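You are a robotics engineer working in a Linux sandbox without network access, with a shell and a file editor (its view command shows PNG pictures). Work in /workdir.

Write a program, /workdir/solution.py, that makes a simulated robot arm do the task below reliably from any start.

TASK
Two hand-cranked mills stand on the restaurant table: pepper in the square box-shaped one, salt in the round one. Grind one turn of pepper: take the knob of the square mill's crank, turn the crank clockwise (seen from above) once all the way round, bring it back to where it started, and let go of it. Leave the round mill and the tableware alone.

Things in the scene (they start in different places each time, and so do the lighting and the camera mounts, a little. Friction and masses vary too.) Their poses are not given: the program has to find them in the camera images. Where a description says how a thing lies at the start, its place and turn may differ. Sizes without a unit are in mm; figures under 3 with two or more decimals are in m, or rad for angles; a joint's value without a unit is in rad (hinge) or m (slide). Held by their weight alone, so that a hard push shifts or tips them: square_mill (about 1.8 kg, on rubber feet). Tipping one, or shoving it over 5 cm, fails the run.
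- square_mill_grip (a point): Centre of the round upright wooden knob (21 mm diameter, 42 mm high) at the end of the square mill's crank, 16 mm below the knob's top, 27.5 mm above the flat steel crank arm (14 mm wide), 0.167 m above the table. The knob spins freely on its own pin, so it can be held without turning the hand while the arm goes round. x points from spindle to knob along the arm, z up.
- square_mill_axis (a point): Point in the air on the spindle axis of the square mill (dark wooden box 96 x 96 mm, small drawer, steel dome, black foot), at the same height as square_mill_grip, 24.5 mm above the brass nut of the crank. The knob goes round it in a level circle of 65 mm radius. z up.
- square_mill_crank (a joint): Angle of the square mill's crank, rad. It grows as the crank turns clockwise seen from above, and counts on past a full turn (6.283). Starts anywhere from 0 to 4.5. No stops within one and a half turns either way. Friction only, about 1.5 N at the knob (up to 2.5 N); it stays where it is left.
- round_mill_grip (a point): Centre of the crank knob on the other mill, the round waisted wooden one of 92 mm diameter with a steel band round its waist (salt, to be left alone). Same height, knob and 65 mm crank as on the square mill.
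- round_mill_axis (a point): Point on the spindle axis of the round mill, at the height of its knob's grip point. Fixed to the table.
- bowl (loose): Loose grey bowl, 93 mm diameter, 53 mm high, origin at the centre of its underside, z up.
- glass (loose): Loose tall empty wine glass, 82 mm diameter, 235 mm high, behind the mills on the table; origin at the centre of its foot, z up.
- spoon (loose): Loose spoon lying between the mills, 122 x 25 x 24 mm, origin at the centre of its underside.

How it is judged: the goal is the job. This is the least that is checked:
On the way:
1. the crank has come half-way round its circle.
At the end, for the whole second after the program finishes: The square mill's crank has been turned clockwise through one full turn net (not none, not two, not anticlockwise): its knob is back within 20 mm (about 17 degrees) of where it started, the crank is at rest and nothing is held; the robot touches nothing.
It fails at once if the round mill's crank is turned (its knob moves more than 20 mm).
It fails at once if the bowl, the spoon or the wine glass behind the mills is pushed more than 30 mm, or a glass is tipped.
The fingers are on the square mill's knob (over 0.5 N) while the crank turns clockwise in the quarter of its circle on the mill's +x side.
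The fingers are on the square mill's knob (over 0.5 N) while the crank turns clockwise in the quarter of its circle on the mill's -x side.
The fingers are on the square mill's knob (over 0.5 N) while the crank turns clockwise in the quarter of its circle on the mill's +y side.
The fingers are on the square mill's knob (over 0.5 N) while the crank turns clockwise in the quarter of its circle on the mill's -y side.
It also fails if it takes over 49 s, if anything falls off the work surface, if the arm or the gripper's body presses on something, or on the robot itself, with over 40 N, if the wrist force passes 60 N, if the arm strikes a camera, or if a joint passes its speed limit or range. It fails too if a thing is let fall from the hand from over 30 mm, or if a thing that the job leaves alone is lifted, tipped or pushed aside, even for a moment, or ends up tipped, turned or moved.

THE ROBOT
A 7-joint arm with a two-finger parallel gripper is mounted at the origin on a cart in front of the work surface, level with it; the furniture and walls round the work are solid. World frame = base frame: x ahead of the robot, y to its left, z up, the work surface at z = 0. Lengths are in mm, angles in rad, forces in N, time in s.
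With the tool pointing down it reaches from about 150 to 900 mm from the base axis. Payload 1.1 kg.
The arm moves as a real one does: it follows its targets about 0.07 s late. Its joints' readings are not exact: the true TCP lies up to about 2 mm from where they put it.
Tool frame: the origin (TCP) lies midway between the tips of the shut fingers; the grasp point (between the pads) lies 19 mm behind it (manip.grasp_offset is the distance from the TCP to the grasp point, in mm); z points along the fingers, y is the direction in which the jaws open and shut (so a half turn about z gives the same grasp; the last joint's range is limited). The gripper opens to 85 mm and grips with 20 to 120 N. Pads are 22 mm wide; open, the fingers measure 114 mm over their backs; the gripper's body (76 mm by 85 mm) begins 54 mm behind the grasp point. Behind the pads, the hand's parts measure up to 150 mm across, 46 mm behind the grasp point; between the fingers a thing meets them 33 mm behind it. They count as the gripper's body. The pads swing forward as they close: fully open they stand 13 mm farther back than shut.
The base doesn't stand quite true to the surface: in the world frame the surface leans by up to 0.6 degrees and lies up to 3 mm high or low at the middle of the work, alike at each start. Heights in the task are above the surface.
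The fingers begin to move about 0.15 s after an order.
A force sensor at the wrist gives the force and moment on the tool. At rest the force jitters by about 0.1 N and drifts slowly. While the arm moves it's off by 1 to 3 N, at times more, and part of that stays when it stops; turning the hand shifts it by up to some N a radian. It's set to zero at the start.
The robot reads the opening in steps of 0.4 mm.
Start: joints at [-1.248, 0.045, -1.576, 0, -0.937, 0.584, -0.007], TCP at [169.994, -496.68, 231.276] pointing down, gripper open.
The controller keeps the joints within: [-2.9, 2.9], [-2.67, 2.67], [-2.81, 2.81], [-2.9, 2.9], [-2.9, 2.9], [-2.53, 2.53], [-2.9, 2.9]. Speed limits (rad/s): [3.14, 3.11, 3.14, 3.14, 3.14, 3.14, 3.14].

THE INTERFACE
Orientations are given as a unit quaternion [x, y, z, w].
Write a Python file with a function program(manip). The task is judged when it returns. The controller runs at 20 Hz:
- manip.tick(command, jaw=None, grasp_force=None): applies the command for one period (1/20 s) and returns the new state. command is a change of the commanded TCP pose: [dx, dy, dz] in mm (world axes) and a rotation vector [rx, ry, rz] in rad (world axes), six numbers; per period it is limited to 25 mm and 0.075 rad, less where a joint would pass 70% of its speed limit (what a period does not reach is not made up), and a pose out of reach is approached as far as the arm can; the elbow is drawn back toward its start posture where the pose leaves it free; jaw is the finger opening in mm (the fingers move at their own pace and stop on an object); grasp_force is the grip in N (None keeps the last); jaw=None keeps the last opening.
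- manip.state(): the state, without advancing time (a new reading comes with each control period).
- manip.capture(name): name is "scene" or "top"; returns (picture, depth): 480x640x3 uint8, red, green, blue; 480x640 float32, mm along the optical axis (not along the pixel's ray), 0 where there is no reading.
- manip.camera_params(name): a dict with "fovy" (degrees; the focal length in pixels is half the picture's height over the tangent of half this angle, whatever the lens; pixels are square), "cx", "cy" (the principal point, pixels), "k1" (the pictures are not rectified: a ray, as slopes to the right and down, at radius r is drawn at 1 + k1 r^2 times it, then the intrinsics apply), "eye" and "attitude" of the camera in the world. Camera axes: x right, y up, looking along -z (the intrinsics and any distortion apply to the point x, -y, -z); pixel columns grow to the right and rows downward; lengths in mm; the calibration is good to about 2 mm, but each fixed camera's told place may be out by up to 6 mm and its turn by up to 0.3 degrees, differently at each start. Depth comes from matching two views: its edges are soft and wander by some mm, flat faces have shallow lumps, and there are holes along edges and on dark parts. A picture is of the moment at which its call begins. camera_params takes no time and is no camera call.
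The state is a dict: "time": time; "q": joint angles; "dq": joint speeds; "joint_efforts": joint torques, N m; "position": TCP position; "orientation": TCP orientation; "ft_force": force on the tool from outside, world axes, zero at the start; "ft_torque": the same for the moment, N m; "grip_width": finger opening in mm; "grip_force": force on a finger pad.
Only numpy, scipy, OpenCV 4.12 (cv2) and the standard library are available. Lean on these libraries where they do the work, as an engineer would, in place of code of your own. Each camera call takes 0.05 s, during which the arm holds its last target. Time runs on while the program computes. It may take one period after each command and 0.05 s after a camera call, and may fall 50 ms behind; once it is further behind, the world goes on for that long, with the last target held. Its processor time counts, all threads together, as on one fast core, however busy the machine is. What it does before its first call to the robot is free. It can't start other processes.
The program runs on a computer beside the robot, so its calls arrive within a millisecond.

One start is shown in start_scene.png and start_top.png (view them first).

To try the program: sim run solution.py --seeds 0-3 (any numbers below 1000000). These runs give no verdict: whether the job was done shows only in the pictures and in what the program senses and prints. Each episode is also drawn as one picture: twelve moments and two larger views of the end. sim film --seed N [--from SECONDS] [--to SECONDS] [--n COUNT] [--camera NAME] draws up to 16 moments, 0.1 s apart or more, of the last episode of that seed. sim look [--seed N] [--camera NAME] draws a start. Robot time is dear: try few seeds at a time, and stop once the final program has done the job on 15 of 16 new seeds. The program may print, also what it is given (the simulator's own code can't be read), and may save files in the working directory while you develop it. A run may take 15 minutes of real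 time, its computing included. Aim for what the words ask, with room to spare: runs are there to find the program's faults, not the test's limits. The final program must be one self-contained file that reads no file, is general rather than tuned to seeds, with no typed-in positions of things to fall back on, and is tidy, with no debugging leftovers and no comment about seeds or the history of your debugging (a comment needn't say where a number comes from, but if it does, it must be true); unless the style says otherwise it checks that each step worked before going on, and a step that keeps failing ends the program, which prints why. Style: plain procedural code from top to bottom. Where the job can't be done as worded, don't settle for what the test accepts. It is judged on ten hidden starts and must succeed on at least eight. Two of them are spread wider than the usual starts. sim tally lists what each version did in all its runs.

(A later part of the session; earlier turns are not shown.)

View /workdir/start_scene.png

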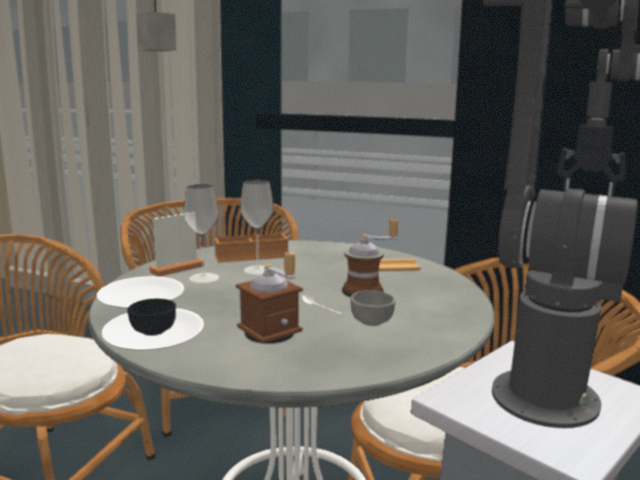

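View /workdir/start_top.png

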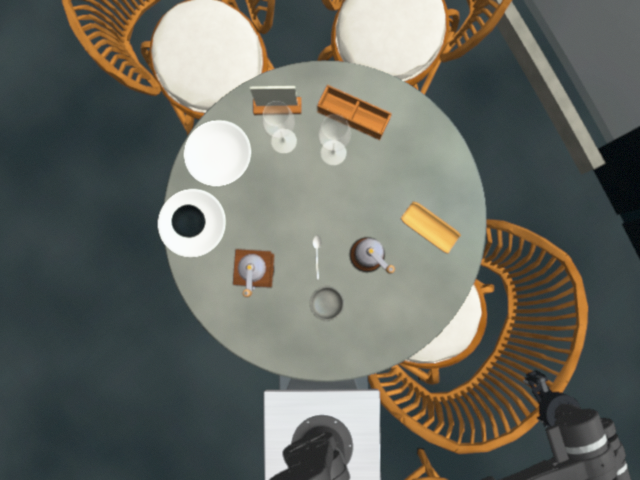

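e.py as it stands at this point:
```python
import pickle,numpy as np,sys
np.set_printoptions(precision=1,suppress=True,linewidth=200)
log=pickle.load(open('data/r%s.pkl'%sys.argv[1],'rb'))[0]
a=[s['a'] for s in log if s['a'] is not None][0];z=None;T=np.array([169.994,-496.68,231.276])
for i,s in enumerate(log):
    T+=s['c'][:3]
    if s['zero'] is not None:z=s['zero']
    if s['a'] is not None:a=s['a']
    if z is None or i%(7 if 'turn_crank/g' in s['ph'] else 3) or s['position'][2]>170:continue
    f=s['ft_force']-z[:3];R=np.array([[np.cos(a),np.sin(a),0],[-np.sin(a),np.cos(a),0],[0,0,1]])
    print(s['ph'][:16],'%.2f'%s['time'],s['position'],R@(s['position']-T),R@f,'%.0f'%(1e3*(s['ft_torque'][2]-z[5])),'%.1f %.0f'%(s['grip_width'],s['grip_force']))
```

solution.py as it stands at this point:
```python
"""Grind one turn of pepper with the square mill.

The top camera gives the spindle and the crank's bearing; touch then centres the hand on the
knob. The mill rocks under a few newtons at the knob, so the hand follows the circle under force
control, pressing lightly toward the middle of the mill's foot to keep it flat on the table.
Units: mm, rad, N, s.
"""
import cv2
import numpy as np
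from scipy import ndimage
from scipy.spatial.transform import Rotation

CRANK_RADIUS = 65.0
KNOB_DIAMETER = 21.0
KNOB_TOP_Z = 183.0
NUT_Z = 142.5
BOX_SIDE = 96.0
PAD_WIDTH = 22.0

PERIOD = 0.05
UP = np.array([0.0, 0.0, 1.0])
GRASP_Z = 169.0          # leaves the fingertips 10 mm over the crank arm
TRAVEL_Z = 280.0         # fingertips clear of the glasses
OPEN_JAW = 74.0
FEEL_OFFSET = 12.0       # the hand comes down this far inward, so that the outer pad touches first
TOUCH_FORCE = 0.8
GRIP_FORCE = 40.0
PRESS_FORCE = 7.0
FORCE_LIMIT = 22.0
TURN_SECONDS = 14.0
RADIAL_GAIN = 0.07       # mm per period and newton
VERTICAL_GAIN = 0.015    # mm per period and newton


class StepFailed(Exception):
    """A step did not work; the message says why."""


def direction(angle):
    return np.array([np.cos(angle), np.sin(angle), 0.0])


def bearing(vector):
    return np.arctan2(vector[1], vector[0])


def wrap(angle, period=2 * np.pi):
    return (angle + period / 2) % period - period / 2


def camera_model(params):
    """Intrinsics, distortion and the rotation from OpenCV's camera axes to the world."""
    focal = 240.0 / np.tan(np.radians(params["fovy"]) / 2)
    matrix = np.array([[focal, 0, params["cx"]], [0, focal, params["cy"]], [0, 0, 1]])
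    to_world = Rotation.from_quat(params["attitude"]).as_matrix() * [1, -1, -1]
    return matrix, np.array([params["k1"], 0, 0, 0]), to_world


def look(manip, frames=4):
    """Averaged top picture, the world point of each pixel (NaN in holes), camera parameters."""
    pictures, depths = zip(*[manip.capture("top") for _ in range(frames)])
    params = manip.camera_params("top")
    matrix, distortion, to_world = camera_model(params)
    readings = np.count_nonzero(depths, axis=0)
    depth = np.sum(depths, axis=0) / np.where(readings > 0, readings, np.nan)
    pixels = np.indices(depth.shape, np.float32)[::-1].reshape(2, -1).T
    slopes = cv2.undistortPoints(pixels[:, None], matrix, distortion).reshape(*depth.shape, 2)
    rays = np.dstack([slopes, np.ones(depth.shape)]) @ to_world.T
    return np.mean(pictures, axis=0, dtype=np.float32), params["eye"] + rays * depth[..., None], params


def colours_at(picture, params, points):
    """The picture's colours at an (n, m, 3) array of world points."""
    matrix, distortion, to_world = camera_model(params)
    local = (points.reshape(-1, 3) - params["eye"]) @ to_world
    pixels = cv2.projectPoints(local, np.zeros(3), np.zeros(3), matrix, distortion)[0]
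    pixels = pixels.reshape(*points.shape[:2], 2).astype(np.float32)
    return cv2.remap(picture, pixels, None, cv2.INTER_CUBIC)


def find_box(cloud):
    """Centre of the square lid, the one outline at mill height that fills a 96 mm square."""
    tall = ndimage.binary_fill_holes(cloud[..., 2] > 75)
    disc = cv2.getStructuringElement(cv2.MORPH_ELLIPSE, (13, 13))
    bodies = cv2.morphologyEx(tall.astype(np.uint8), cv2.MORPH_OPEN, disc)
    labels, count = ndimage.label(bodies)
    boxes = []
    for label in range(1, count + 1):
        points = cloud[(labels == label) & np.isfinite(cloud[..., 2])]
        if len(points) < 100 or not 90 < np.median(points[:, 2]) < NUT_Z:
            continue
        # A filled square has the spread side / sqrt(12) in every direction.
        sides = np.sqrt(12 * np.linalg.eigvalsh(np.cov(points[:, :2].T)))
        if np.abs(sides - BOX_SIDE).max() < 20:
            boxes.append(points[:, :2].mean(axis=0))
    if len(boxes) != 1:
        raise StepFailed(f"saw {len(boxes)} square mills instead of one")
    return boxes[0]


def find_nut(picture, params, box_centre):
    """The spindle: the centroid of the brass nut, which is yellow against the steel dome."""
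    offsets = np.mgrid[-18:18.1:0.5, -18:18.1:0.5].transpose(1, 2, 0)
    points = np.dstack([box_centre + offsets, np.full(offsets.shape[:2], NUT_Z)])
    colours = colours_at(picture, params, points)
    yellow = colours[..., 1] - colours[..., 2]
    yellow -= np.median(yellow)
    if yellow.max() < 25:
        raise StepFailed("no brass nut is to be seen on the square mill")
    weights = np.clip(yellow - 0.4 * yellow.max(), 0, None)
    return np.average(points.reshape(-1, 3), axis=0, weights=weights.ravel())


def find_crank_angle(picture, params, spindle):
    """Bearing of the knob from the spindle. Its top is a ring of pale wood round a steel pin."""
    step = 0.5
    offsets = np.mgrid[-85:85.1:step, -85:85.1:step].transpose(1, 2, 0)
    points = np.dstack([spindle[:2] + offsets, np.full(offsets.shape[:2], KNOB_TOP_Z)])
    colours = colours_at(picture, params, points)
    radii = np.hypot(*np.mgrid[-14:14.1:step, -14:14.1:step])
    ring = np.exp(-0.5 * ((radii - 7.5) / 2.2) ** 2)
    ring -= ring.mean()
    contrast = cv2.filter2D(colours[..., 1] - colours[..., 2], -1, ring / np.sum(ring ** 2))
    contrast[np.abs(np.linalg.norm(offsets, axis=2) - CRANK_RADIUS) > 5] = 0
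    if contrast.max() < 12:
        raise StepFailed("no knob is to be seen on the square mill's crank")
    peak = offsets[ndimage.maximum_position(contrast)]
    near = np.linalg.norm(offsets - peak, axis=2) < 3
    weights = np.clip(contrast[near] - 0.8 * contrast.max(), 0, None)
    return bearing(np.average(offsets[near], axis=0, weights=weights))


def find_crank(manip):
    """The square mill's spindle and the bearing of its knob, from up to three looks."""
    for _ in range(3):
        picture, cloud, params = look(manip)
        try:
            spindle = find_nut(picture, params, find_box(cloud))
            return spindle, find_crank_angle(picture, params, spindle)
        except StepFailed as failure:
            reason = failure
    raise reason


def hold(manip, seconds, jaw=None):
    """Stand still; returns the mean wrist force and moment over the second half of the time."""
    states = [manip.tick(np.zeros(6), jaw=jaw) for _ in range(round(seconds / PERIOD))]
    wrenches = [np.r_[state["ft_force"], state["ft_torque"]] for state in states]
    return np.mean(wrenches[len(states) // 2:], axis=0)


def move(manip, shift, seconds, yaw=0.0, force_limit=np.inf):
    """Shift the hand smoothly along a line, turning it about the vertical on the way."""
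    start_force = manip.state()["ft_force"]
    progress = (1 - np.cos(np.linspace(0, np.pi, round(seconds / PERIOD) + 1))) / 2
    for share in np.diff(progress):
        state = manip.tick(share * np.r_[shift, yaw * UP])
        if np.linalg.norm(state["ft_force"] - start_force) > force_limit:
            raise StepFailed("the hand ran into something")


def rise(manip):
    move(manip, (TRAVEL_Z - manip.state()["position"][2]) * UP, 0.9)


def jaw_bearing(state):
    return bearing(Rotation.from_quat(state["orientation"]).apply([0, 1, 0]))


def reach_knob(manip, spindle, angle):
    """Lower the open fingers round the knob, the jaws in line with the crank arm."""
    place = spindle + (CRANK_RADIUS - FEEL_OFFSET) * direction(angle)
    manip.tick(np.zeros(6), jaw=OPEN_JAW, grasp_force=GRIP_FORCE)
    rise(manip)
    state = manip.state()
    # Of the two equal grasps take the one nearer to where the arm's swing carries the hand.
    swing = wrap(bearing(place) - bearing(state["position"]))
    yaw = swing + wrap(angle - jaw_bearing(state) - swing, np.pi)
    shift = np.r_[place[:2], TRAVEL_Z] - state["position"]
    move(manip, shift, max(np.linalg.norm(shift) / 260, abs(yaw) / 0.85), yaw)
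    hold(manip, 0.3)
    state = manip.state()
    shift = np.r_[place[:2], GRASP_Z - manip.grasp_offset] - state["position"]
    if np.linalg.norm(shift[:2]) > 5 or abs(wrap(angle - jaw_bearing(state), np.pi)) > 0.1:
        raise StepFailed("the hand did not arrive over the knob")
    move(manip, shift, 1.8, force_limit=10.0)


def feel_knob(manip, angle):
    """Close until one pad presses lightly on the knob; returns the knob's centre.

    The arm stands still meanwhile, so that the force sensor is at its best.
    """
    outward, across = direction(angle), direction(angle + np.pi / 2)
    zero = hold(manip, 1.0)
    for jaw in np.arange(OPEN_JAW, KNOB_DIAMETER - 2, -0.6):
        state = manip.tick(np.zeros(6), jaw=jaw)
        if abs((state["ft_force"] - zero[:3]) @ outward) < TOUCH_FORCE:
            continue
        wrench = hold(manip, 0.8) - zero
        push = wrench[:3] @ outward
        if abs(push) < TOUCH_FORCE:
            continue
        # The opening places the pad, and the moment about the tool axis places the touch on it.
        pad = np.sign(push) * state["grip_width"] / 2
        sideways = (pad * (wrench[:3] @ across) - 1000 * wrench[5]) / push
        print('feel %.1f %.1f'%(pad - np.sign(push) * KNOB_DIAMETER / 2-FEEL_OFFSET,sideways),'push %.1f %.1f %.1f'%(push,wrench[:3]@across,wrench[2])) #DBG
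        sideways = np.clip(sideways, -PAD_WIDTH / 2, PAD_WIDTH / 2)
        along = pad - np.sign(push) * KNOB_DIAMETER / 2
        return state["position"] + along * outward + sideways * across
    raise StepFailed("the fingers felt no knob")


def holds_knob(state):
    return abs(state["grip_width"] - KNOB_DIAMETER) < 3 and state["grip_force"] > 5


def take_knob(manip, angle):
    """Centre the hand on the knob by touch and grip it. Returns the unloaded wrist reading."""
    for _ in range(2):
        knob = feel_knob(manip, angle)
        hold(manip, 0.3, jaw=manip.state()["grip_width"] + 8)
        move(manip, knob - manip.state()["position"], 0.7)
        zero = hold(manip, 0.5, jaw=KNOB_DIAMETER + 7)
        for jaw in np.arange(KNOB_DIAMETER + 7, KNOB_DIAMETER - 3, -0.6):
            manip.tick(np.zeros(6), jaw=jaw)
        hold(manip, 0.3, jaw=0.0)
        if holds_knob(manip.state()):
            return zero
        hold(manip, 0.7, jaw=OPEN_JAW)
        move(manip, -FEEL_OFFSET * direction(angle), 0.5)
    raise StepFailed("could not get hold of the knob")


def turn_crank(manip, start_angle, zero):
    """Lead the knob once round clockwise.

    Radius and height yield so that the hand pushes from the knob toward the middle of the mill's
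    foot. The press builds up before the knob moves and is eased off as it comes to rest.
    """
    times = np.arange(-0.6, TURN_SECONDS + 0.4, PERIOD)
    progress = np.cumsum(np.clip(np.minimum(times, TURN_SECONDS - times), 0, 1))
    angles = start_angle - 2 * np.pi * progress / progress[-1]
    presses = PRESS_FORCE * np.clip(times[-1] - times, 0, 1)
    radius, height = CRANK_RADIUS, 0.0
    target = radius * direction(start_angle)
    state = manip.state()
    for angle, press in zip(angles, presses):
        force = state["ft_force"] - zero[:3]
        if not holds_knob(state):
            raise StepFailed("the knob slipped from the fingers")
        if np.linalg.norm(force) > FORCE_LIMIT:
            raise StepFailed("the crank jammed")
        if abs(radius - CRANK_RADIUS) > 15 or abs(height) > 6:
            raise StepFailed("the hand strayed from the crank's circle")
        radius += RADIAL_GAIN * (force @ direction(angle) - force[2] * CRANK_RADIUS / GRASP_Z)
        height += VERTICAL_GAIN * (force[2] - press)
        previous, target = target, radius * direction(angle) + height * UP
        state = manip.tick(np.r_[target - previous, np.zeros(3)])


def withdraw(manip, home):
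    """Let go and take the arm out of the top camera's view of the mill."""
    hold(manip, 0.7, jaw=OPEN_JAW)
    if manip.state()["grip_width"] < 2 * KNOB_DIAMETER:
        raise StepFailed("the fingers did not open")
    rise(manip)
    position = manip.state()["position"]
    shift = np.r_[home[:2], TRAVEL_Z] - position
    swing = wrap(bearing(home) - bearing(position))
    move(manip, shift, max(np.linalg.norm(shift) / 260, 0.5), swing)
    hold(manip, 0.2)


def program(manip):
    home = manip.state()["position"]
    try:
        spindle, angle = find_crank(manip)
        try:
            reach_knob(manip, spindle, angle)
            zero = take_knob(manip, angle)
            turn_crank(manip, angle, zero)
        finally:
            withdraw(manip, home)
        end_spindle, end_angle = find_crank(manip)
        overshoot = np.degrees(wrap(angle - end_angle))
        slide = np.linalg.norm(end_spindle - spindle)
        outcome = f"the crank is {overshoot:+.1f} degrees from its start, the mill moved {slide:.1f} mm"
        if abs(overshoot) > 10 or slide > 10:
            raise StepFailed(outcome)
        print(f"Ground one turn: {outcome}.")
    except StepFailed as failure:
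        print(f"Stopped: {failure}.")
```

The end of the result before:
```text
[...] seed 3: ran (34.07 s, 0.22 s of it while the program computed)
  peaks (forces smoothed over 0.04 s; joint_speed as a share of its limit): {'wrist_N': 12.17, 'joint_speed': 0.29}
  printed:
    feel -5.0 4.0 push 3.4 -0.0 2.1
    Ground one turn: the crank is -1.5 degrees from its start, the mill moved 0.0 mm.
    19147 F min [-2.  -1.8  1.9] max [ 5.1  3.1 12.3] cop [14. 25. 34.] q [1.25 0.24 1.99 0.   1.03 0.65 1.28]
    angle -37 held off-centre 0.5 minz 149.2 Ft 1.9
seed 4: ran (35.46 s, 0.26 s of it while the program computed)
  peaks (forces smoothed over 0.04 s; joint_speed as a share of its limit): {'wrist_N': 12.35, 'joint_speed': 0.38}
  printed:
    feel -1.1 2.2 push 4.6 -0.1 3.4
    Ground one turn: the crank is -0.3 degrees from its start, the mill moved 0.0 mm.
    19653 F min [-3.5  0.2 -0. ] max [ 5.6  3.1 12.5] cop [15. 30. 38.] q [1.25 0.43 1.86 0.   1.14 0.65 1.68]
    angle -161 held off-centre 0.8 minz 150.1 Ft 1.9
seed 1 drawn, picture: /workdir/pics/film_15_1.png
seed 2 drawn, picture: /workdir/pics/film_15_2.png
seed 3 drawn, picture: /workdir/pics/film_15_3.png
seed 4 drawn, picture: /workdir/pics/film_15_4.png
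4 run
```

```bash
cd /workdir; sed -i "s#i%(7 if 'turn_crank/g' in s\['ph'\] else 3)#i%(10 if 'turn_crank' in s['ph'] else 2)#" e.py; python3 e.py 3870 | tail -n 78
```

```text
take_knob/feel_k 8.70 [507.7 150.5 150.3] [-0.2 -0.  -0.1] [0.1 0.  0. ] -3 58.3 0
take_knob/feel_k 8.80 [507.7 150.5 150.3] [-0.2 -0.  -0.1] [ 0.2  0.  -0.1] 7 57.2 0
take_knob/feel_k 8.90 [507.7 150.5 150.3] [-0.2 -0.  -0.1] [ 0.1 -0.1 -0.2] 2 56.0 0
take_knob/feel_k 9.00 [507.7 150.5 150.3] [-0.1 -0.  -0.1] [1.7 0.  1.6] 7 54.9 1
feel_knob/hold 9.10 [507.2 150.4 150.4] [ 0.2  0.3 -0. ] [5.7 0.2 6.2] -11 53.8 3
feel_knob/hold 9.20 [506.9 150.4 150.4] [ 0.4  0.5 -0. ] [7.  0.2 7.1] -20 53.0 3
feel_knob/hold 9.30 [506.9 150.4 150.4] [ 0.4  0.5 -0. ] [6.9 0.3 7.1] -19 53.0 3
feel_knob/hold 9.40 [506.9 150.4 150.4] [ 0.4  0.5 -0. ] [7.  0.3 7.3] -21 53.0 3
feel_knob/hold 9.50 [506.9 150.4 150.4] [ 0.4  0.5 -0. ] [6.9 0.1 7.1] -25 53.0 3
feel_knob/hold 9.60 [506.9 150.4 150.4] [ 0.4  0.5 -0. ] [6.9 0.3 7.2] -15 53.0 3
feel_knob/hold 9.70 [506.9 150.4 150.4] [ 0.4  0.5 -0. ] [7.  0.3 7.2] -18 53.0 3
feel_knob/hold 9.80 [506.9 150.4 150.4] [ 0.4  0.5 -0. ] [6.8 0.3 7.3] -23 53.0 3
take_knob/hold 9.90 [506.9 150.4 150.4] [ 0.4  0.5 -0. ] [7.  0.3 7.3] -23 53.0 3
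take_knob/hold 10.00 [507.1 150.3 150.3] [ 0.2  0.5 -0.1] [ 0.3 -0.1  0.7] 0 59.0 0
take_knob/hold 10.10 [507.1 150.3 150.3] [ 0.2  0.5 -0.1] [ 0.1  0.1 -0.2] 2 60.9 0
take_knob/move 10.20 [507.  150.2 150.2] [-0.5  0.5 -0.2] [0.1 0.4 0.2] 2 60.9 0
take_knob/move 10.30 [505.8 149.9 149.1] [-2.1  0.9 -1.3] [-0.4  0.  -0.4] 4 60.9 0
take_knob/move 10.40 [504.1 150.7 148.9] [-3.5  0.6 -1.5] [ 0.4  0.3 -0.2] -3 60.9 0
take_knob/move 10.50 [501.3 152.7 149.6] [-3.7 -0.2 -0.9] [0.4 0.  0.2] -3 60.9 0
take_knob/move 10.60 [497.4 154.7 150.1] [-2.8 -0.2 -0.3] [ 0.4 -0.1 -0.1] 0 60.9 0
take_knob/move 10.70 [494.3 156.3 150.4] [-1.6 -0.2 -0. ] [ 0.4 -1.1 -0. ] 6 60.9 0
take_knob/move 10.80 [492.5 157.2 150.5] [-0.5 -0.1  0.1] [0.4 0.2 0.2] 6 60.9 0
take_knob/hold 10.90 [492.2 157.4 150.5] [-0.1 -0.   0.1] [0.1 0.1 0. ] -3 60.9 0
take_knob/hold 11.00 [492.1 157.4 150.5] [-0.  -0.   0.1] [ 0.1  0.  -0.3] 1 55.3 0
take_knob/hold 11.10 [492.1 157.4 150.5] [-0.   0.   0.1] [ 0.2  0.1 -0.2] 2 40.2 0
take_knob/hold 11.20 [492.1 157.4 150.5] [-0.   0.1  0.1] [ 0.2 -0.   0.1] -2 28.2 0
take_knob/hold 11.30 [492.1 157.4 150.5] [0.  0.1 0.1] [ 0.2  0.1 -0.1] 1 27.8 0
program/take_kno 11.40 [492.1 157.4 150.5] [0.  0.1 0.1] [-0.2 -0.1  0.1] -1 27.8 0
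program/take_kno 11.50 [492.1 157.4 150.5] [0.  0.1 0.1] [-0.1  0.3  0.2] -9 27.8 0
program/take_kno 11.60 [492.1 157.4 150.5] [0.  0.1 0.1] [-0.   0.1  0.1] 2 26.7 0
program/take_kno 11.70 [492.1 157.4 150.5] [0.  0.1 0.1] [-0.1  0.1  0.1] 1 25.6 0
program/take_kno 11.80 [492.1 157.4 150.5] [0.  0.1 0.1] [ 0.2 -0.   0.1] 2 24.4 0
program/take_kno 11.90 [492.1 157.4 150.5] [0.  0.1 0.1] [-0.1  0.1  0.2] 4 23.3 0
program/take_kno 12.00 [492.1 157.4 150.5] [0.  0.1 0.1] [-0.2 -0.   0.1] 4 22.2 0
program/take_kno 12.10 [491.9 157.4 150.5] [0.1 0.1 0.1] [ 1.7 -0.6  1.6] 7 21.1 3
take_knob/hold 12.20 [491.9 157.4 150.5] [0.1 0.1 0.1] [ 2.8 -0.5  3.8] -0 19.9 23
take_knob/hold 12.30 [491.9 157.4 150.5] [0.1 0.1 0.1] [ 3.3 -0.5  5.4] 8 19.6 39
take_knob/hold 12.40 [491.9 157.4 150.5] [0.1 0.1 0.1] [ 3.2 -0.4  5.4] 2 19.6 39
program/turn_cra 12.90 [491.9 157.5 150.5] [-0.5  0.1  0.3] [2.2 0.2 4.9] -8 19.6 39
program/turn_cra 13.40 [491.8 157.8 150.5] [0.4 1.5 0.7] [-1.9  1.7  4. ] 3 19.6 39
program/turn_cra 13.90 [496.5 163.2 150.4] [1.4 3.4 0.1] [ 4.   1.6 11.3] -6 19.6 40
program/turn_cra 14.40 [507.6 172.9 150.6] [ 1.   3.9 -0.1] [3.3 1.9 8.6] -3 19.6 39
program/turn_cra 14.90 [521.5 180.3 150.8] [ 0.5  3.7 -0.2] [3.5 1.9 7.9] 5 19.6 39
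program/turn_cra 15.40 [536.  184.5 150.8] [ 1.9  4.2 -0.2] [-1.4  1.7  8.1] 1 19.6 39
program/turn_cra 15.90 [551.6 184.3 151.1] [ 2.1  4.2 -0.1] [3.2 1.7 6.8] 2 19.6 39
program/turn_cra 16.40 [566.6 180.9 151.2] [1.9 4.3 0.1] [2.7 1.5 6.2] 3 19.6 39
program/turn_cra 16.90 [580.3 174.1 151.2] [1.8 4.4 0.2] [2.3 2.  7.4] 5 19.6 39
program/turn_cra 17.40 [592.  164.3 151.2] [1.4 4.6 0.4] [2.7 2.2 6. ] 2 19.6 39
program/turn_cra 17.90 [601.2 152.  151.2] [1.3 4.7 0.5] [2.3 2.  5.9] -0 19.6 39
program/turn_cra 18.40 [607.2 137.9 151.1] [0.9 4.9 0.6] [2.8 2.  5.7] 11 19.6 39
program/turn_cra 18.90 [609.8 121.2 151. ] [0.6 3.4 0.8] [1.9 2.  3.2] 2 19.6 39
program/turn_cra 19.40 [608.2 105.4 150.6] [3.  3.1 0.2] [ 2.6  1.9 10. ] 6 19.6 40
program/turn_cra 19.90 [603.2  91.4 150.6] [ 3.   3.7 -0.1] [3.3 2.  7.9] 6 19.6 39
program/turn_cra 20.40 [594.9  78.5 150.5] [ 2.4  4.  -0.3] [4.3 2.5 7.3] 3 19.6 39
program/turn_cra 20.90 [583.6  67.9 150.3] [ 1.8  4.2 -0.5] [4.5 1.2 7.1] -3 19.6 39
program/turn_cra 21.40 [569.9  60.  150.2] [ 1.2  4.  -0.6] [4.3 1.9 6.3] -1 19.6 39
program/turn_cra 21.90 [554.4  55.6 150. ] [ 0.6  3.6 -0.8] [4.  2.  7.5] -2 19.6 39
program/turn_cra 22.40 [538.8  54.9 149.8] [ 2.1  3.9 -0.9] [-0.5  1.7  7. ] -2 19.6 39
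program/turn_cra 22.90 [523.4  58.5 149.9] [ 2.1  3.8 -0.9] [3.5 1.7 7.3] 1 19.6 39
program/turn_cra 23.40 [509.2  65.5 149.8] [ 2.   3.8 -1. ] [2.8 1.5 7.6] 2 19.6 39
program/turn_cra 23.90 [497.1  75.8 149.8] [ 2.   3.8 -1.1] [3.8 1.6 8.3] 7 19.6 39
program/turn_cra 24.40 [487.9  88.4 149.9] [ 1.7  4.1 -1.2] [3.5 2.1 7.8] 0 19.6 39
program/turn_cra 24.90 [482.1 102.8 150. ] [ 1.5  4.4 -1.2] [3.1 1.4 8.2] -1 19.6 39
program/turn_cra 25.40 [479.6 117.8 150.1] [ 2.5  5.1 -1.2] [-1.6  1.3  5. ] -0 19.6 39
program/turn_cra 25.90 [481.  132.4 150.2] [ 2.8  6.2 -1.3] [3.2 2.3 9.2] -8 19.6 40
program/turn_cra 26.40 [485.3 145.6 150.4] [ 2.2  6.5 -1.5] [4.7 2.  9. ] -1 19.6 40
program/turn_cra 26.90 [488.7 152.4 150.5] [ 1.5  5.6 -1.8] [3.5 2.1 7.1] -10 19.6 39
program/turn_cra 27.40 [489.1 153.2 150.5] [ 1.2  5.1 -2.4] [2.2 2.  5.5] -11 19.6 39
withdraw/hold 27.50 [489.1 153.3 150.5] [ 1.2  5.1 -2.5] [2.1 1.9 5.2] -6 19.6 39
withdraw/hold 27.60 [489.1 153.3 150.5] [ 1.2  5.1 -2.5] [2.1 2.  5.4] -7 19.6 39
withdraw/hold 27.70 [490.  153.7 150.7] [ 0.7  4.3 -2.3] [0.1 0.1 0.4] 1 32.7 0
withdraw/hold 27.80 [491.  154.7 151.5] [ 0.5  2.9 -1.5] [-0.4  0.1  0.2] -7 47.8 0
withdraw/hold 27.90 [491.7 155.6 152.1] [ 0.4  1.8 -0.9] [0.2 0.  0.4] -1 62.4 0
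withdraw/hold 28.00 [492.1 156.1 152.5] [ 0.4  1.1 -0.5] [ 0.1 -0.3  0. ] -1 73.7 0
withdraw/hold 28.10 [492.3 156.4 152.7] [ 0.4  0.7 -0.3] [ 0.2 -0.1  0.3] 1 74.1 0
rise/move 28.20 [492.4 156.6 152.8] [ 0.3  0.5 -1.1] [0.2 0.1 0.1] -2 74.1 0
rise/move 28.30 [493.9 157.1 154.5] [-0.6 -0.7 -7. ] [-0.   0.  -0.4] -5 74.1 0
rise/move 28.40 [493.3 156.9 162.9] [ -0.2  -0.2 -12.9] [-0.3 -1.  -0.6] -1 74.1 0
```

```bash
cd /workdir; python3 - <<'E'
s=open('solution.py').read()
def r(a,b):
    global s
    assert a in s,a
    s=s.replace(a,b)
r("KNOB_DIAMETER - 2, -0.6)","KNOB_DIAMETER - 2, -0.4)")
r("TURN_SECONDS + 0.4","TURN_SECONDS + 1.0")
r("TURN_SECONDS = 14.0\n","TURN_SECONDS = 14.0\nCATCH_UP_GAIN = 0.08     # share of the remaining way per period\n")
r("radius, height = CRANK_RADIUS, 0.0","radius, height, lead = CRANK_RADIUS, 0.0, 0.0")
r('''    for angle, press in zip(angles, presses):
''','''    start = state["position"]
    for time, angle, press in zip(times, angles, presses):
''')
r('''        previous, target = target, radius * direction(angle) + height * UP
''','''        if time > TURN_SECONDS:
            # Friction leaves the arm short of its target: finish on the measured position.
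            shortfall = (state["position"] - start) @ direction(start_angle + np.pi / 2)
            lead += CATCH_UP_GAIN * shortfall / CRANK_RADIUS
        previous, target = target, radius * direction(angle - lead) + height * UP
''')
r('''        outcome = f"the crank is {overshoot:+.1f} degrees from its start, the mill moved {slide:.1f} mm"''','''        outcome = f"crank {overshoot:+.1f} degrees from its start, mill moved {slide:.1f} mm"''')
open('solution.py','w').write(s)
E
sh mk.sh 0,0; sim run dev.py --seeds 2; sh mk.sh 6,4; sim run dev.py --seeds 1
```

```text
seed 2: ran (35.11 s, 0.26 s of it while the program computed)
  peaks (forces smoothed over 0.04 s; joint_speed as a share of its limit): {'wrist_N': 11.72, 'joint_speed': 0.35}
  printed:
    feel 4.8 3.5 push 4.8 0.2 4.8
    Ground one turn: crank +1.1 degrees from its start, mill moved 0.0 mm.
    3870 F min [-2.6 -0.   1.7] max [ 5.3  2.9 11.8] cop [15. 28. 40.] q [1.25 0.34 1.8  0.   1.11 0.65 0.87]
    angle 145 held off-centre 0.1 minz 149.1 Ft 1.9
seed 2 drawn, picture: /workdir/pics/film_16_2.png
1 run
seed 1: ran (35.11 s, 0.26 s of it while the program computed)
  peaks (forces smoothed over 0.04 s; joint_speed as a share of its limit): {'wrist_N': 14.27, 'joint_speed': 0.33}
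  printed:
    feel -3.7 -13.3 push 2.2 -0.1 1.4
    Ground one turn: crank -0.0 degrees from its start, mill moved 0.0 mm.
    17750 F min [-2.4  0.8 -2.3] max [ 6.2  3.1 13.4] cop [15. 27. 39.] q [1.25 0.18 1.9  0.   1.   0.68 1.22]
    angle 3 held off-centre -0.1 minz 148.2 Ft 1.8
seed 1 drawn, picture: /workdir/pics/film_17_1.png
1 run
```

```bash
cd /workdir; sed -i '/#DBG/d' solution.py; sim run solution.py --seeds 100-107 | grep -v 'printed:'; cat solution.py
```

```text
seed 100: ran (38.88 s, 0.23 s of it while the program computed)
  peaks (forces smoothed over 0.04 s; joint_speed as a share of its limit): {'wrist_N': 14.2, 'joint_speed': 0.3}
    Ground one turn: crank +1.6 degrees from its start, mill moved 0.1 mm.
seed 101: ran (36.01 s, 0.26 s of it while the program computed)
  peaks (forces smoothed over 0.04 s; joint_speed as a share of its limit): {'wrist_N': 11.41, 'joint_speed': 0.24}
    Ground one turn: crank -0.3 degrees from its start, mill moved 0.0 mm.
seed 102: ran (34.77 s, 0.22 s of it while the program computed)
  peaks (forces smoothed over 0.04 s; joint_speed as a share of its limit): {'wrist_N': 12.64, 'joint_speed': 0.34}
    Ground one turn: crank +1.3 degrees from its start, mill moved 0.0 mm.
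seed 103: ran (30.84 s, 0.24 s of it while the program computed)
  peaks (forces smoothed over 0.04 s; joint_speed as a share of its limit): {'wrist_N': 12.93, 'joint_speed': 0.26}
    Ground one turn: crank +0.7 degrees from its start, mill moved 0.1 mm.
seed 104: ran (37.21 s, 0.21 s of it while the program computed)
  peaks (forces smoothed over 0.04 s; joint_speed as a share of its limit): {'wrist_N': 12.09, 'joint_speed': 0.4}
    Ground one turn: crank +0.9 degrees from its start, mill moved 0.0 mm.
seed 105: ran (34.59 s, 0.19 s of it while the program computed)
  peaks (forces smoothed over 0.04 s; joint_speed as a share of its limit): {'wrist_N': 11.16, 'joint_speed': 0.33}
    Ground one turn: crank +1.1 degrees from its start, mill moved 0.2 mm.
seed 106: ran (33.66 s, 0.21 s of it while the program computed)
  peaks (forces smoothed over 0.04 s; joint_speed as a share of its limit): {'wrist_N': 14.97, 'joint_speed': 0.29}
    Ground one turn: crank +1.6 degrees from its start, mill moved 0.7 mm.
seed 107: ran (35.34 s, 0.19 s of it while the program computed)
  peaks (forces smoothed over 0.04 s; joint_speed as a share of its limit): {'wrist_N': 10.61, 'joint_speed': 0.34}
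    Ground one turn: crank +1.1 degrees from its start, mill moved 0.1 mm.
seed 100 drawn, picture: /workdir/pics/film_25_100.png
seed 101 drawn, picture: /workdir/pics/film_25_101.png
seed 102 drawn, picture: /workdir/pics/film_25_102.png
seed 103 drawn, picture: /workdir/pics/film_25_103.png
seed 104 drawn, picture: /workdir/pics/film_25_104.png
seed 105 drawn, picture: /workdir/pics/film_25_105.png
seed 106 drawn, picture: /workdir/pics/film_25_106.png
seed 107 drawn, picture: /workdir/pics/film_25_107.png
8 run
"""Grind one turn of pepper with the square mill.

The top camera gives the spindle and the crank's bearing; touch then centres the hand on the
knob. The mill rocks under a few newtons at the knob, so the hand follows the circle under force
control, pressing lightly toward the middle of the mill's foot to keep it flat on the table.
Units: mm, rad, N, s.
"""
import cv2
import numpy as np
from scipy import ndimage
from scipy.spatial.transform import Rotation

CRANK_RADIUS = 65.0
KNOB_DIAMETER = 21.0
KNOB_TOP_Z = 183.0
NUT_Z = 142.5
BOX_SIDE = 96.0
PAD_WIDTH = 22.0

PERIOD = 0.05
UP = np.array([0.0, 0.0, 1.0])
GRASP_Z = 169.0          # leaves the fingertips 10 mm over the crank arm
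TRAVEL_Z = 280.0         # fingertips clear of the glasses
OPEN_JAW = 74.0
FEEL_OFFSET = 12.0       # the hand comes down this far inward, so that the outer pad touches first
TOUCH_FORCE = 0.8
GRIP_FORCE = 40.0
PRESS_FORCE = 7.0
FORCE_LIMIT = 22.0
TURN_SECONDS = 14.0
CATCH_UP_GAIN = 0.08     # share of the remaining way per period
RADIAL_GAIN = 0.07       # mm per period and newton
VERTICAL_GAIN = 0.015    # mm per period and newton


class StepFailed(Exception):
    """A step did not work; the message says why."""


def direction(angle):
    return np.array([np.cos(angle), np.sin(angle), 0.0])


def bearing(vector):
    return np.arctan2(vector[1], vector[0])


def wrap(angle, period=2 * np.pi):
    return (angle + period / 2) % period - period / 2


def camera_model(params):
    """Intrinsics, distortion and the rotation from OpenCV's camera axes to the world."""
    focal = 240.0 / np.tan(np.radians(params["fovy"]) / 2)
    matrix = np.array([[focal, 0, params["cx"]], [0, focal, params["cy"]], [0, 0, 1]])
    to_world = Rotation.from_quat(params["attitude"]).as_matrix() * [1, -1, -1]
    return matrix, np.array([params["k1"], 0, 0, 0]), to_world


def look(manip, frames=4):
    """Averaged top picture, the world point of each pixel (NaN in holes), camera parameters."""
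    pictures, depths = zip(*[manip.capture("top") for _ in range(frames)])
    params = manip.camera_params("top")
    matrix, distortion, to_world = camera_model(params)
    readings = np.count_nonzero(depths, axis=0)
    depth = np.sum(depths, axis=0) / np.where(readings > 0, readings, np.nan)
    pixels = np.indices(depth.shape, np.float32)[::-1].reshape(2, -1).T
    slopes = cv2.undistortPoints(pixels[:, None], matrix, distortion).reshape(*depth.shape, 2)
    rays = np.dstack([slopes, np.ones(depth.shape)]) @ to_world.T
    return np.mean(pictures, axis=0, dtype=np.float32), params["eye"] + rays * depth[..., None], params


def colours_at(picture, params, points):
    """The picture's colours at an (n, m, 3) array of world points."""
    matrix, distortion, to_world = camera_model(params)
    local = (points.reshape(-1, 3) - params["eye"]) @ to_world
    pixels = cv2.projectPoints(local, np.zeros(3), np.zeros(3), matrix, distortion)[0]
    pixels = pixels.reshape(*points.shape[:2], 2).astype(np.float32)
    return cv2.remap(picture, pixels, None, cv2.INTER_CUBIC)


def find_box(cloud):
    """Centre of the square lid, the one outline at mill height that fills a 96 mm square."""
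    tall = ndimage.binary_fill_holes(cloud[..., 2] > 75)
    disc = cv2.getStructuringElement(cv2.MORPH_ELLIPSE, (13, 13))
    bodies = cv2.morphologyEx(tall.astype(np.uint8), cv2.MORPH_OPEN, disc)
    labels, count = ndimage.label(bodies)
    boxes = []
    for label in range(1, count + 1):
        points = cloud[(labels == label) & np.isfinite(cloud[..., 2])]
        if len(points) < 100 or not 90 < np.median(points[:, 2]) < NUT_Z:
            continue
        # A filled square has the spread side / sqrt(12) in every direction.
        sides = np.sqrt(12 * np.linalg.eigvalsh(np.cov(points[:, :2].T)))
        if np.abs(sides - BOX_SIDE).max() < 20:
            boxes.append(points[:, :2].mean(axis=0))
    if len(boxes) != 1:
        raise StepFailed(f"saw {len(boxes)} square mills instead of one")
    return boxes[0]


def find_nut(picture, params, box_centre):
    """The spindle: the centroid of the brass nut, which is yellow against the steel dome."""
    offsets = np.mgrid[-18:18.1:0.5, -18:18.1:0.5].transpose(1, 2, 0)
    points = np.dstack([box_centre + offsets, np.full(offsets.shape[:2], NUT_Z)])
    colours = colours_at(picture, params, points)
    yellow = colours[..., 1] - colours[..., 2]
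    yellow -= np.median(yellow)
    if yellow.max() < 25:
        raise StepFailed("no brass nut is to be seen on the square mill")
    weights = np.clip(yellow - 0.4 * yellow.max(), 0, None)
    return np.average(points.reshape(-1, 3), axis=0, weights=weights.ravel())


def find_crank_angle(picture, params, spindle):
    """Bearing of the knob from the spindle. Its top is a ring of pale wood round a steel pin."""
    step = 0.5
    offsets = np.mgrid[-85:85.1:step, -85:85.1:step].transpose(1, 2, 0)
    points = np.dstack([spindle[:2] + offsets, np.full(offsets.shape[:2], KNOB_TOP_Z)])
    colours = colours_at(picture, params, points)
    radii = np.hypot(*np.mgrid[-14:14.1:step, -14:14.1:step])
    ring = np.exp(-0.5 * ((radii - 7.5) / 2.2) ** 2)
    ring -= ring.mean()
    contrast = cv2.filter2D(colours[..., 1] - colours[..., 2], -1, ring / np.sum(ring ** 2))
    contrast[np.abs(np.linalg.norm(offsets, axis=2) - CRANK_RADIUS) > 5] = 0
    if contrast.max() < 12:
        raise StepFailed("no knob is to be seen on the square mill's crank")
    peak = offsets[ndimage.maximum_position(contrast)]
    near = np.linalg.norm(offsets - peak, axis=2) < 3
    weights = np.clip(contrast[near] - 0.8 * contrast.max(), 0, None)
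    return bearing(np.average(offsets[near], axis=0, weights=weights))


def find_crank(manip):
    """The square mill's spindle and the bearing of its knob, from up to three looks."""
    for _ in range(3):
        picture, cloud, params = look(manip)
        try:
            spindle = find_nut(picture, params, find_box(cloud))
            return spindle, find_crank_angle(picture, params, spindle)
        except StepFailed as failure:
            reason = failure
    raise reason


def hold(manip, seconds, jaw=None):
    """Stand still; returns the mean wrist force and moment over the second half of the time."""
    states = [manip.tick(np.zeros(6), jaw=jaw) for _ in range(round(seconds / PERIOD))]
    wrenches = [np.r_[state["ft_force"], state["ft_torque"]] for state in states]
    return np.mean(wrenches[len(states) // 2:], axis=0)


def move(manip, shift, seconds, yaw=0.0, force_limit=np.inf):
    """Shift the hand smoothly along a line, turning it about the vertical on the way."""
    start_force = manip.state()["ft_force"]
    progress = (1 - np.cos(np.linspace(0, np.pi, round(seconds / PERIOD) + 1))) / 2
    for share in np.diff(progress):
        state = manip.tick(share * np.r_[shift, yaw * UP])
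        if np.linalg.norm(state["ft_force"] - start_force) > force_limit:
            raise StepFailed("the hand ran into something")


def rise(manip):
    move(manip, (TRAVEL_Z - manip.state()["position"][2]) * UP, 0.9)


def jaw_bearing(state):
    return bearing(Rotation.from_quat(state["orientation"]).apply([0, 1, 0]))


def reach_knob(manip, spindle, angle):
    """Lower the open fingers round the knob, the jaws in line with the crank arm."""
    place = spindle + (CRANK_RADIUS - FEEL_OFFSET) * direction(angle)
    manip.tick(np.zeros(6), jaw=OPEN_JAW, grasp_force=GRIP_FORCE)
    rise(manip)
    state = manip.state()
    # Of the two equal grasps take the one nearer to where the arm's swing carries the hand.
    swing = wrap(bearing(place) - bearing(state["position"]))
    yaw = swing + wrap(angle - jaw_bearing(state) - swing, np.pi)
    shift = np.r_[place[:2], TRAVEL_Z] - state["position"]
    move(manip, shift, max(np.linalg.norm(shift) / 260, abs(yaw) / 0.85), yaw)
    hold(manip, 0.3)
    state = manip.state()
    shift = np.r_[place[:2], GRASP_Z - manip.grasp_offset] - state["position"]
    if np.linalg.norm(shift[:2]) > 5 or abs(wrap(angle - jaw_bearing(state), np.pi)) > 0.1:
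        raise StepFailed("the hand did not arrive over the knob")
    move(manip, shift, 1.8, force_limit=10.0)


def feel_knob(manip, angle):
    """Close until one pad presses lightly on the knob; returns the knob's centre.

    The arm stands still meanwhile, so that the force sensor is at its best.
    """
    outward, across = direction(angle), direction(angle + np.pi / 2)
    zero = hold(manip, 1.0)
    for jaw in np.arange(OPEN_JAW, KNOB_DIAMETER - 2, -0.4):
        state = manip.tick(np.zeros(6), jaw=jaw)
        if abs((state["ft_force"] - zero[:3]) @ outward) < TOUCH_FORCE:
            continue
        wrench = hold(manip, 0.8) - zero
        push = wrench[:3] @ outward
        if abs(push) < TOUCH_FORCE:
            continue
        # The opening places the pad, and the moment about the tool axis places the touch on it.
        pad = np.sign(push) * state["grip_width"] / 2
        sideways = (pad * (wrench[:3] @ across) - 1000 * wrench[5]) / push
        sideways = np.clip(sideways, -PAD_WIDTH / 2, PAD_WIDTH / 2)
        along = pad - np.sign(push) * KNOB_DIAMETER / 2
        return state["position"] + along * outward + sideways * across
    raise StepFailed("the fingers felt no knob")


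def holds_knob(state):
    return abs(state["grip_width"] - KNOB_DIAMETER) < 3 and state["grip_force"] > 5


def take_knob(manip, angle):
    """Centre the hand on the knob by touch and grip it. Returns the unloaded wrist reading."""
    for _ in range(2):
        knob = feel_knob(manip, angle)
        hold(manip, 0.3, jaw=manip.state()["grip_width"] + 8)
        move(manip, knob - manip.state()["position"], 0.7)
        zero = hold(manip, 0.5, jaw=KNOB_DIAMETER + 7)
        for jaw in np.arange(KNOB_DIAMETER + 7, KNOB_DIAMETER - 3, -0.6):
            manip.tick(np.zeros(6), jaw=jaw)
        hold(manip, 0.3, jaw=0.0)
        if holds_knob(manip.state()):
            return zero
        hold(manip, 0.7, jaw=OPEN_JAW)
        move(manip, -FEEL_OFFSET * direction(angle), 0.5)
    raise StepFailed("could not get hold of the knob")


def turn_crank(manip, start_angle, zero):
    """Lead the knob once round clockwise.

    Radius and height yield so that the hand pushes from the knob toward the middle of the mill's
    foot. The press builds up before the knob moves and is eased off as it comes to rest.
    """
    times = np.arange(-0.6, TURN_SECONDS + 1.0, PERIOD)
    progress = np.cumsum(np.clip(np.minimum(times, TURN_SECONDS - times), 0, 1))
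    angles = start_angle - 2 * np.pi * progress / progress[-1]
    presses = PRESS_FORCE * np.clip(times[-1] - times, 0, 1)
    radius, height, lead = CRANK_RADIUS, 0.0, 0.0
    target = radius * direction(start_angle)
    state = manip.state()
    start = state["position"]
    for time, angle, press in zip(times, angles, presses):
        force = state["ft_force"] - zero[:3]
        if not holds_knob(state):
            raise StepFailed("the knob slipped from the fingers")
        if np.linalg.norm(force) > FORCE_LIMIT:
            raise StepFailed("the crank jammed")
        if abs(radius - CRANK_RADIUS) > 15 or abs(height) > 6:
            raise StepFailed("the hand strayed from the crank's circle")
        radius += RADIAL_GAIN * (force @ direction(angle) - force[2] * CRANK_RADIUS / GRASP_Z)
        height += VERTICAL_GAIN * (force[2] - press)
        if time > TURN_SECONDS:
            # Friction leaves the arm short of its target: finish on the measured position.
            shortfall = (state["position"] - start) @ direction(start_angle + np.pi / 2)
            lead += CATCH_UP_GAIN * shortfall / CRANK_RADIUS
        previous, target = target, radius * direction(angle - lead) + height * UP
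        state = manip.tick(np.r_[target - previous, np.zeros(3)])


def withdraw(manip, home):
    """Let go and take the arm out of the top camera's view of the mill."""
    hold(manip, 0.7, jaw=OPEN_JAW)
    if manip.state()["grip_width"] < 2 * KNOB_DIAMETER:
        raise StepFailed("the fingers did not open")
    rise(manip)
    position = manip.state()["position"]
    shift = np.r_[home[:2], TRAVEL_Z] - position
    swing = wrap(bearing(home) - bearing(position))
    move(manip, shift, max(np.linalg.norm(shift) / 260, 0.5), swing)
    hold(manip, 0.2)


def program(manip):
    home = manip.state()["position"]
    try:
        spindle, angle = find_crank(manip)
        try:
            reach_knob(manip, spindle, angle)
            zero = take_knob(manip, angle)
            turn_crank(manip, angle, zero)
        finally:
            withdraw(manip, home)
        end_spindle, end_angle = find_crank(manip)
        overshoot = np.degrees(wrap(angle - end_angle))
        slide = np.linalg.norm(end_spindle - spindle)
        outcome = f"crank {overshoot:+.1f} degrees from its start, mill moved {slide:.1f} mm"
        if abs(overshoot) > 10 or slide > 10:
            raise StepFailed(outcome)
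        print(f"Ground one turn: {outcome}.")
    except StepFailed as failure:
        print(f"Stopped: {failure}.")
```

```bash
cd /workdir; sim run solution.py --seeds 108-115 | grep -v -e 'printed:' -e drawn; sim tally
python3 - <<'E'
import pickle,glob,numpy as np,cv2
T=[]
for f in sorted(glob.glob('data/r*.pkl')):
    _,a,b,_=pickle.load(open(f,'rb')); sl=np.s_[60:380,160:480]
    T.append(np.vstack([b[0][sl],cv2.convertScaleAbs(cv2.absdiff(a[0],b[0])[sl],alpha=4)])[...,::-1])
cv2.imwrite('diff.png',np.hstack(T))
E
```

View /workdir/pics/film_25_106.png

View /workdir/diff.png

```text
seed 108: ran (35.62 s, 0.22 s of it while the program computed)
  peaks (forces smoothed over 0.04 s; joint_speed as a share of its limit): {'wrist_N': 13.31, 'joint_speed': 0.31}
    Ground one turn: crank +0.4 degrees from its start, mill moved 0.1 mm.
seed 109: ran (32.4 s, 0.2 s of it while the program computed)
  peaks (forces smoothed over 0.04 s; joint_speed as a share of its limit): {'wrist_N': 14.0, 'joint_speed': 0.31}
    Ground one turn: crank +1.7 degrees from its start, mill moved 0.9 mm.
seed 110: ran (35.68 s, 0.23 s of it while the program computed)
  peaks (forces smoothed over 0.04 s; joint_speed as a share of its limit): {'wrist_N': 10.67, 'joint_speed': 0.26}
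    Ground one turn: crank +1.2 degrees from its start, mill moved 0.0 mm.
seed 111: ran (37.4 s, 0.25 s of it while the program computed)
  peaks (forces smoothed over 0.04 s; joint_speed as a share of its limit): {'wrist_N': 12.17, 'joint_speed': 0.31}
    Ground one turn: crank +1.4 degrees from its start, mill moved 0.0 mm.
seed 112: ran (36.68 s, 0.18 s of it while the program computed)
  peaks (forces smoothed over 0.04 s; joint_speed as a share of its limit): {'wrist_N': 15.23, 'joint_speed': 0.39}
    Ground one turn: crank +1.6 degrees from its start, mill moved 0.1 mm.
seed 113: ran (34.08 s, 0.17 s of it while the program computed)
  peaks (forces smoothed over 0.04 s; joint_speed as a share of its limit): {'wrist_N': 16.07, 'joint_speed': 0.38}
    Ground one turn: crank +0.8 degrees from its start, mill moved 0.1 mm.
seed 114: ran (33.21 s, 0.16 s of it while the program computed)
  peaks (forces smoothed over 0.04 s; joint_speed as a share of its limit): {'wrist_N': 11.27, 'joint_speed': 0.32}
    Ground one turn: crank +0.1 degrees from its start, mill moved 0.0 mm.
seed 115: ran (34.08 s, 0.18 s of it while the program computed)
  peaks (forces smoothed over 0.04 s; joint_speed as a share of its limit): {'wrist_N': 13.41, 'joint_speed': 0.26}
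    Ground one turn: crank +0.7 degrees from its start, mill moved 0.0 mm.
8 run
version 1, grab.py: 8 runs, on seeds 0-7; peak wrist force 0 N, highest fall 0 mm, largest shift of a thing to be left alone 0 mm
version 2, exp.py: 1 runs, on seeds 0; peak wrist force 48 N, highest fall 1 mm, largest shift of a thing to be left alone 32 mm
version 3, dev.py: 2 runs, on seeds 0-1; peak wrist force 14 N, highest fall 0 mm, largest shift of a thing to be left alone 0 mm
version 4, dev.py: 4 runs, on seeds 1-4; peak wrist force 14 N, highest fall 0 mm, largest shift of a thing to be left alone 0 mm
version 5, dev.py: 1 runs, on seeds 2; peak wrist force 12 N, highest fall 0 mm, largest shift of a thing to be left alone 0 mm
version 6, dev.py: 1 runs, on seeds 1; peak wrist force 14 N, highest fall 0 mm, largest shift of a thing to be left alone 0 mm
version 7, solution.py as it stands: 16 runs, on seeds 100-115; peak wrist force 16 N, highest fall 0 mm, largest shift of a thing to be left alone 1 mm
```

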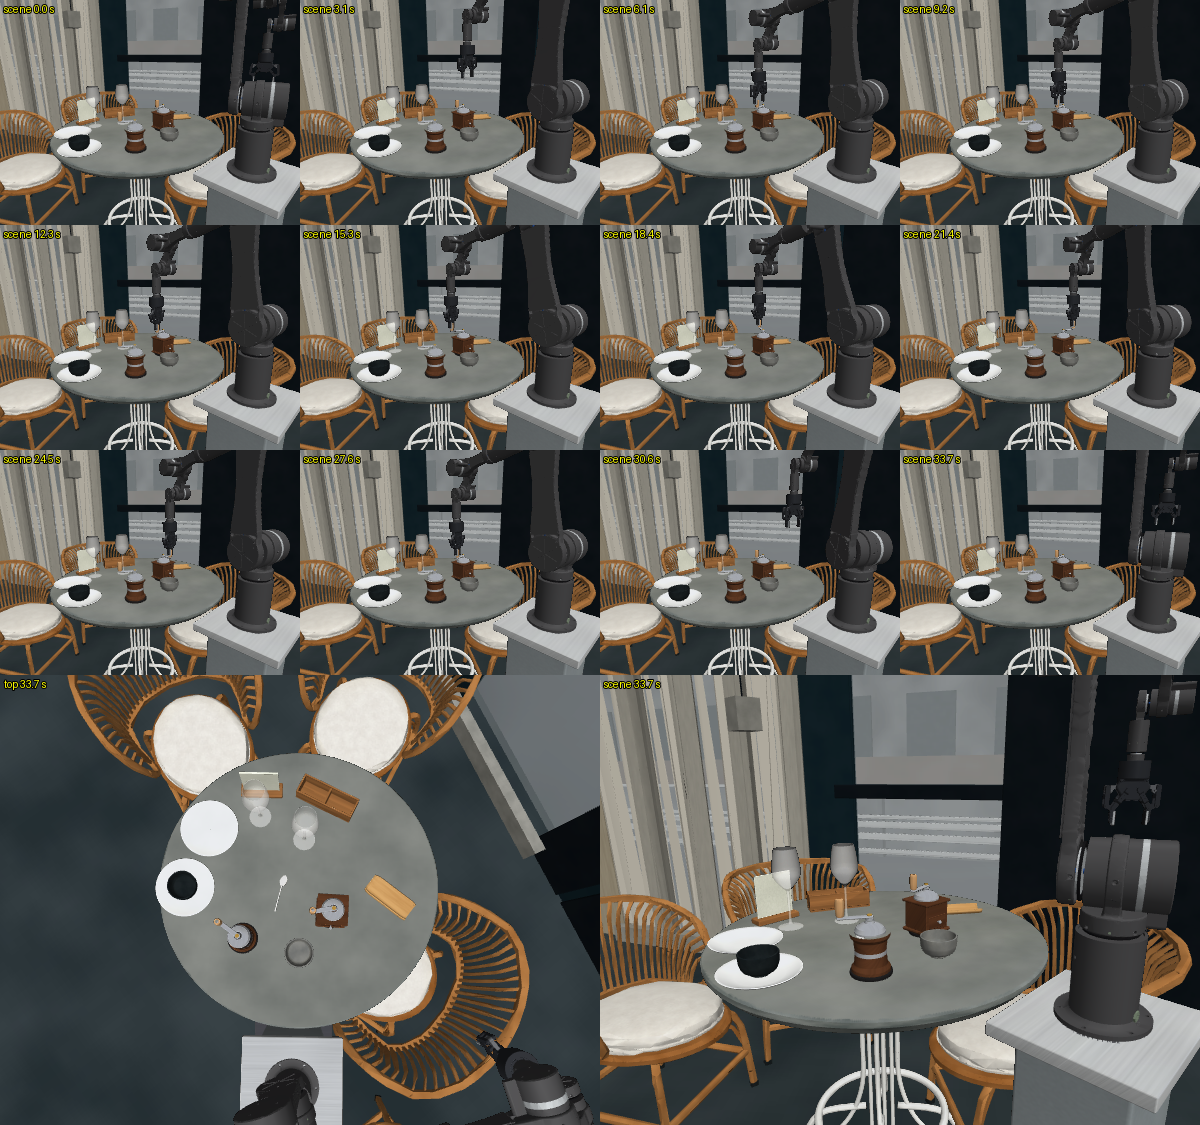

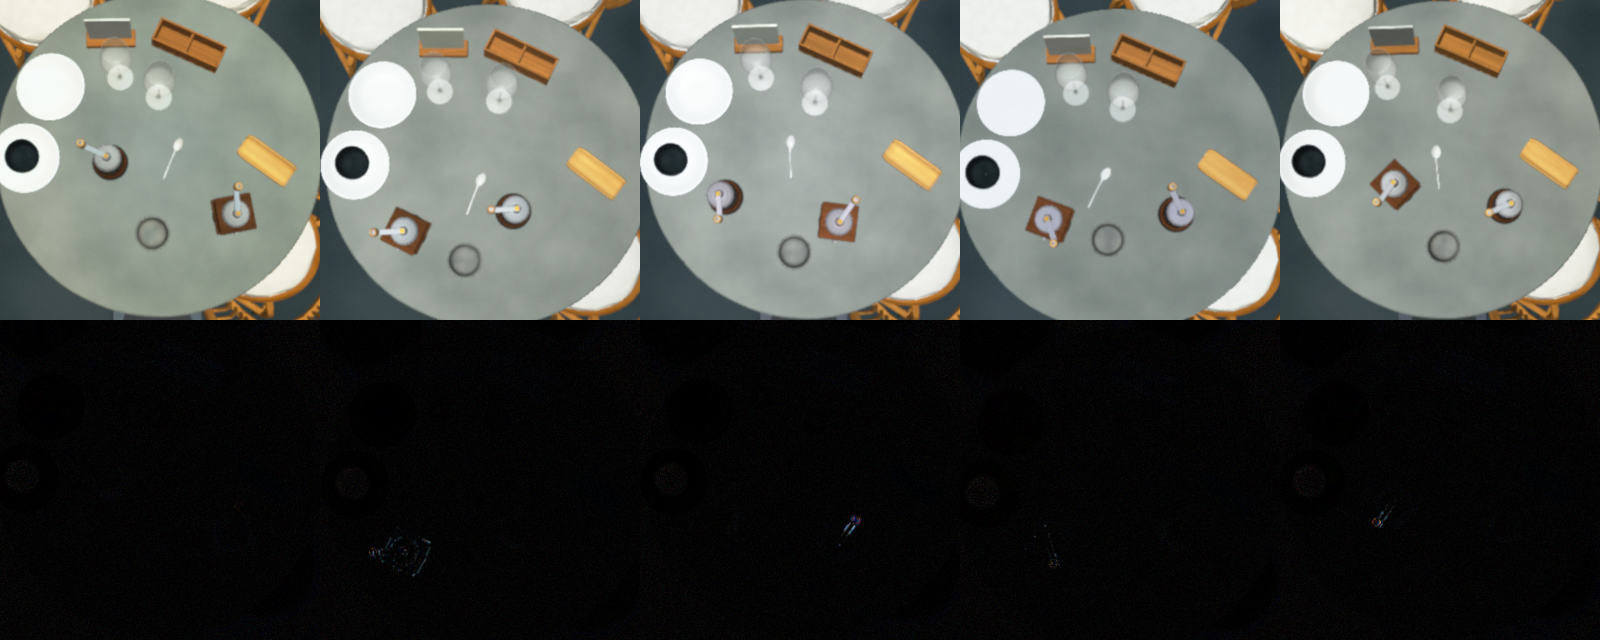

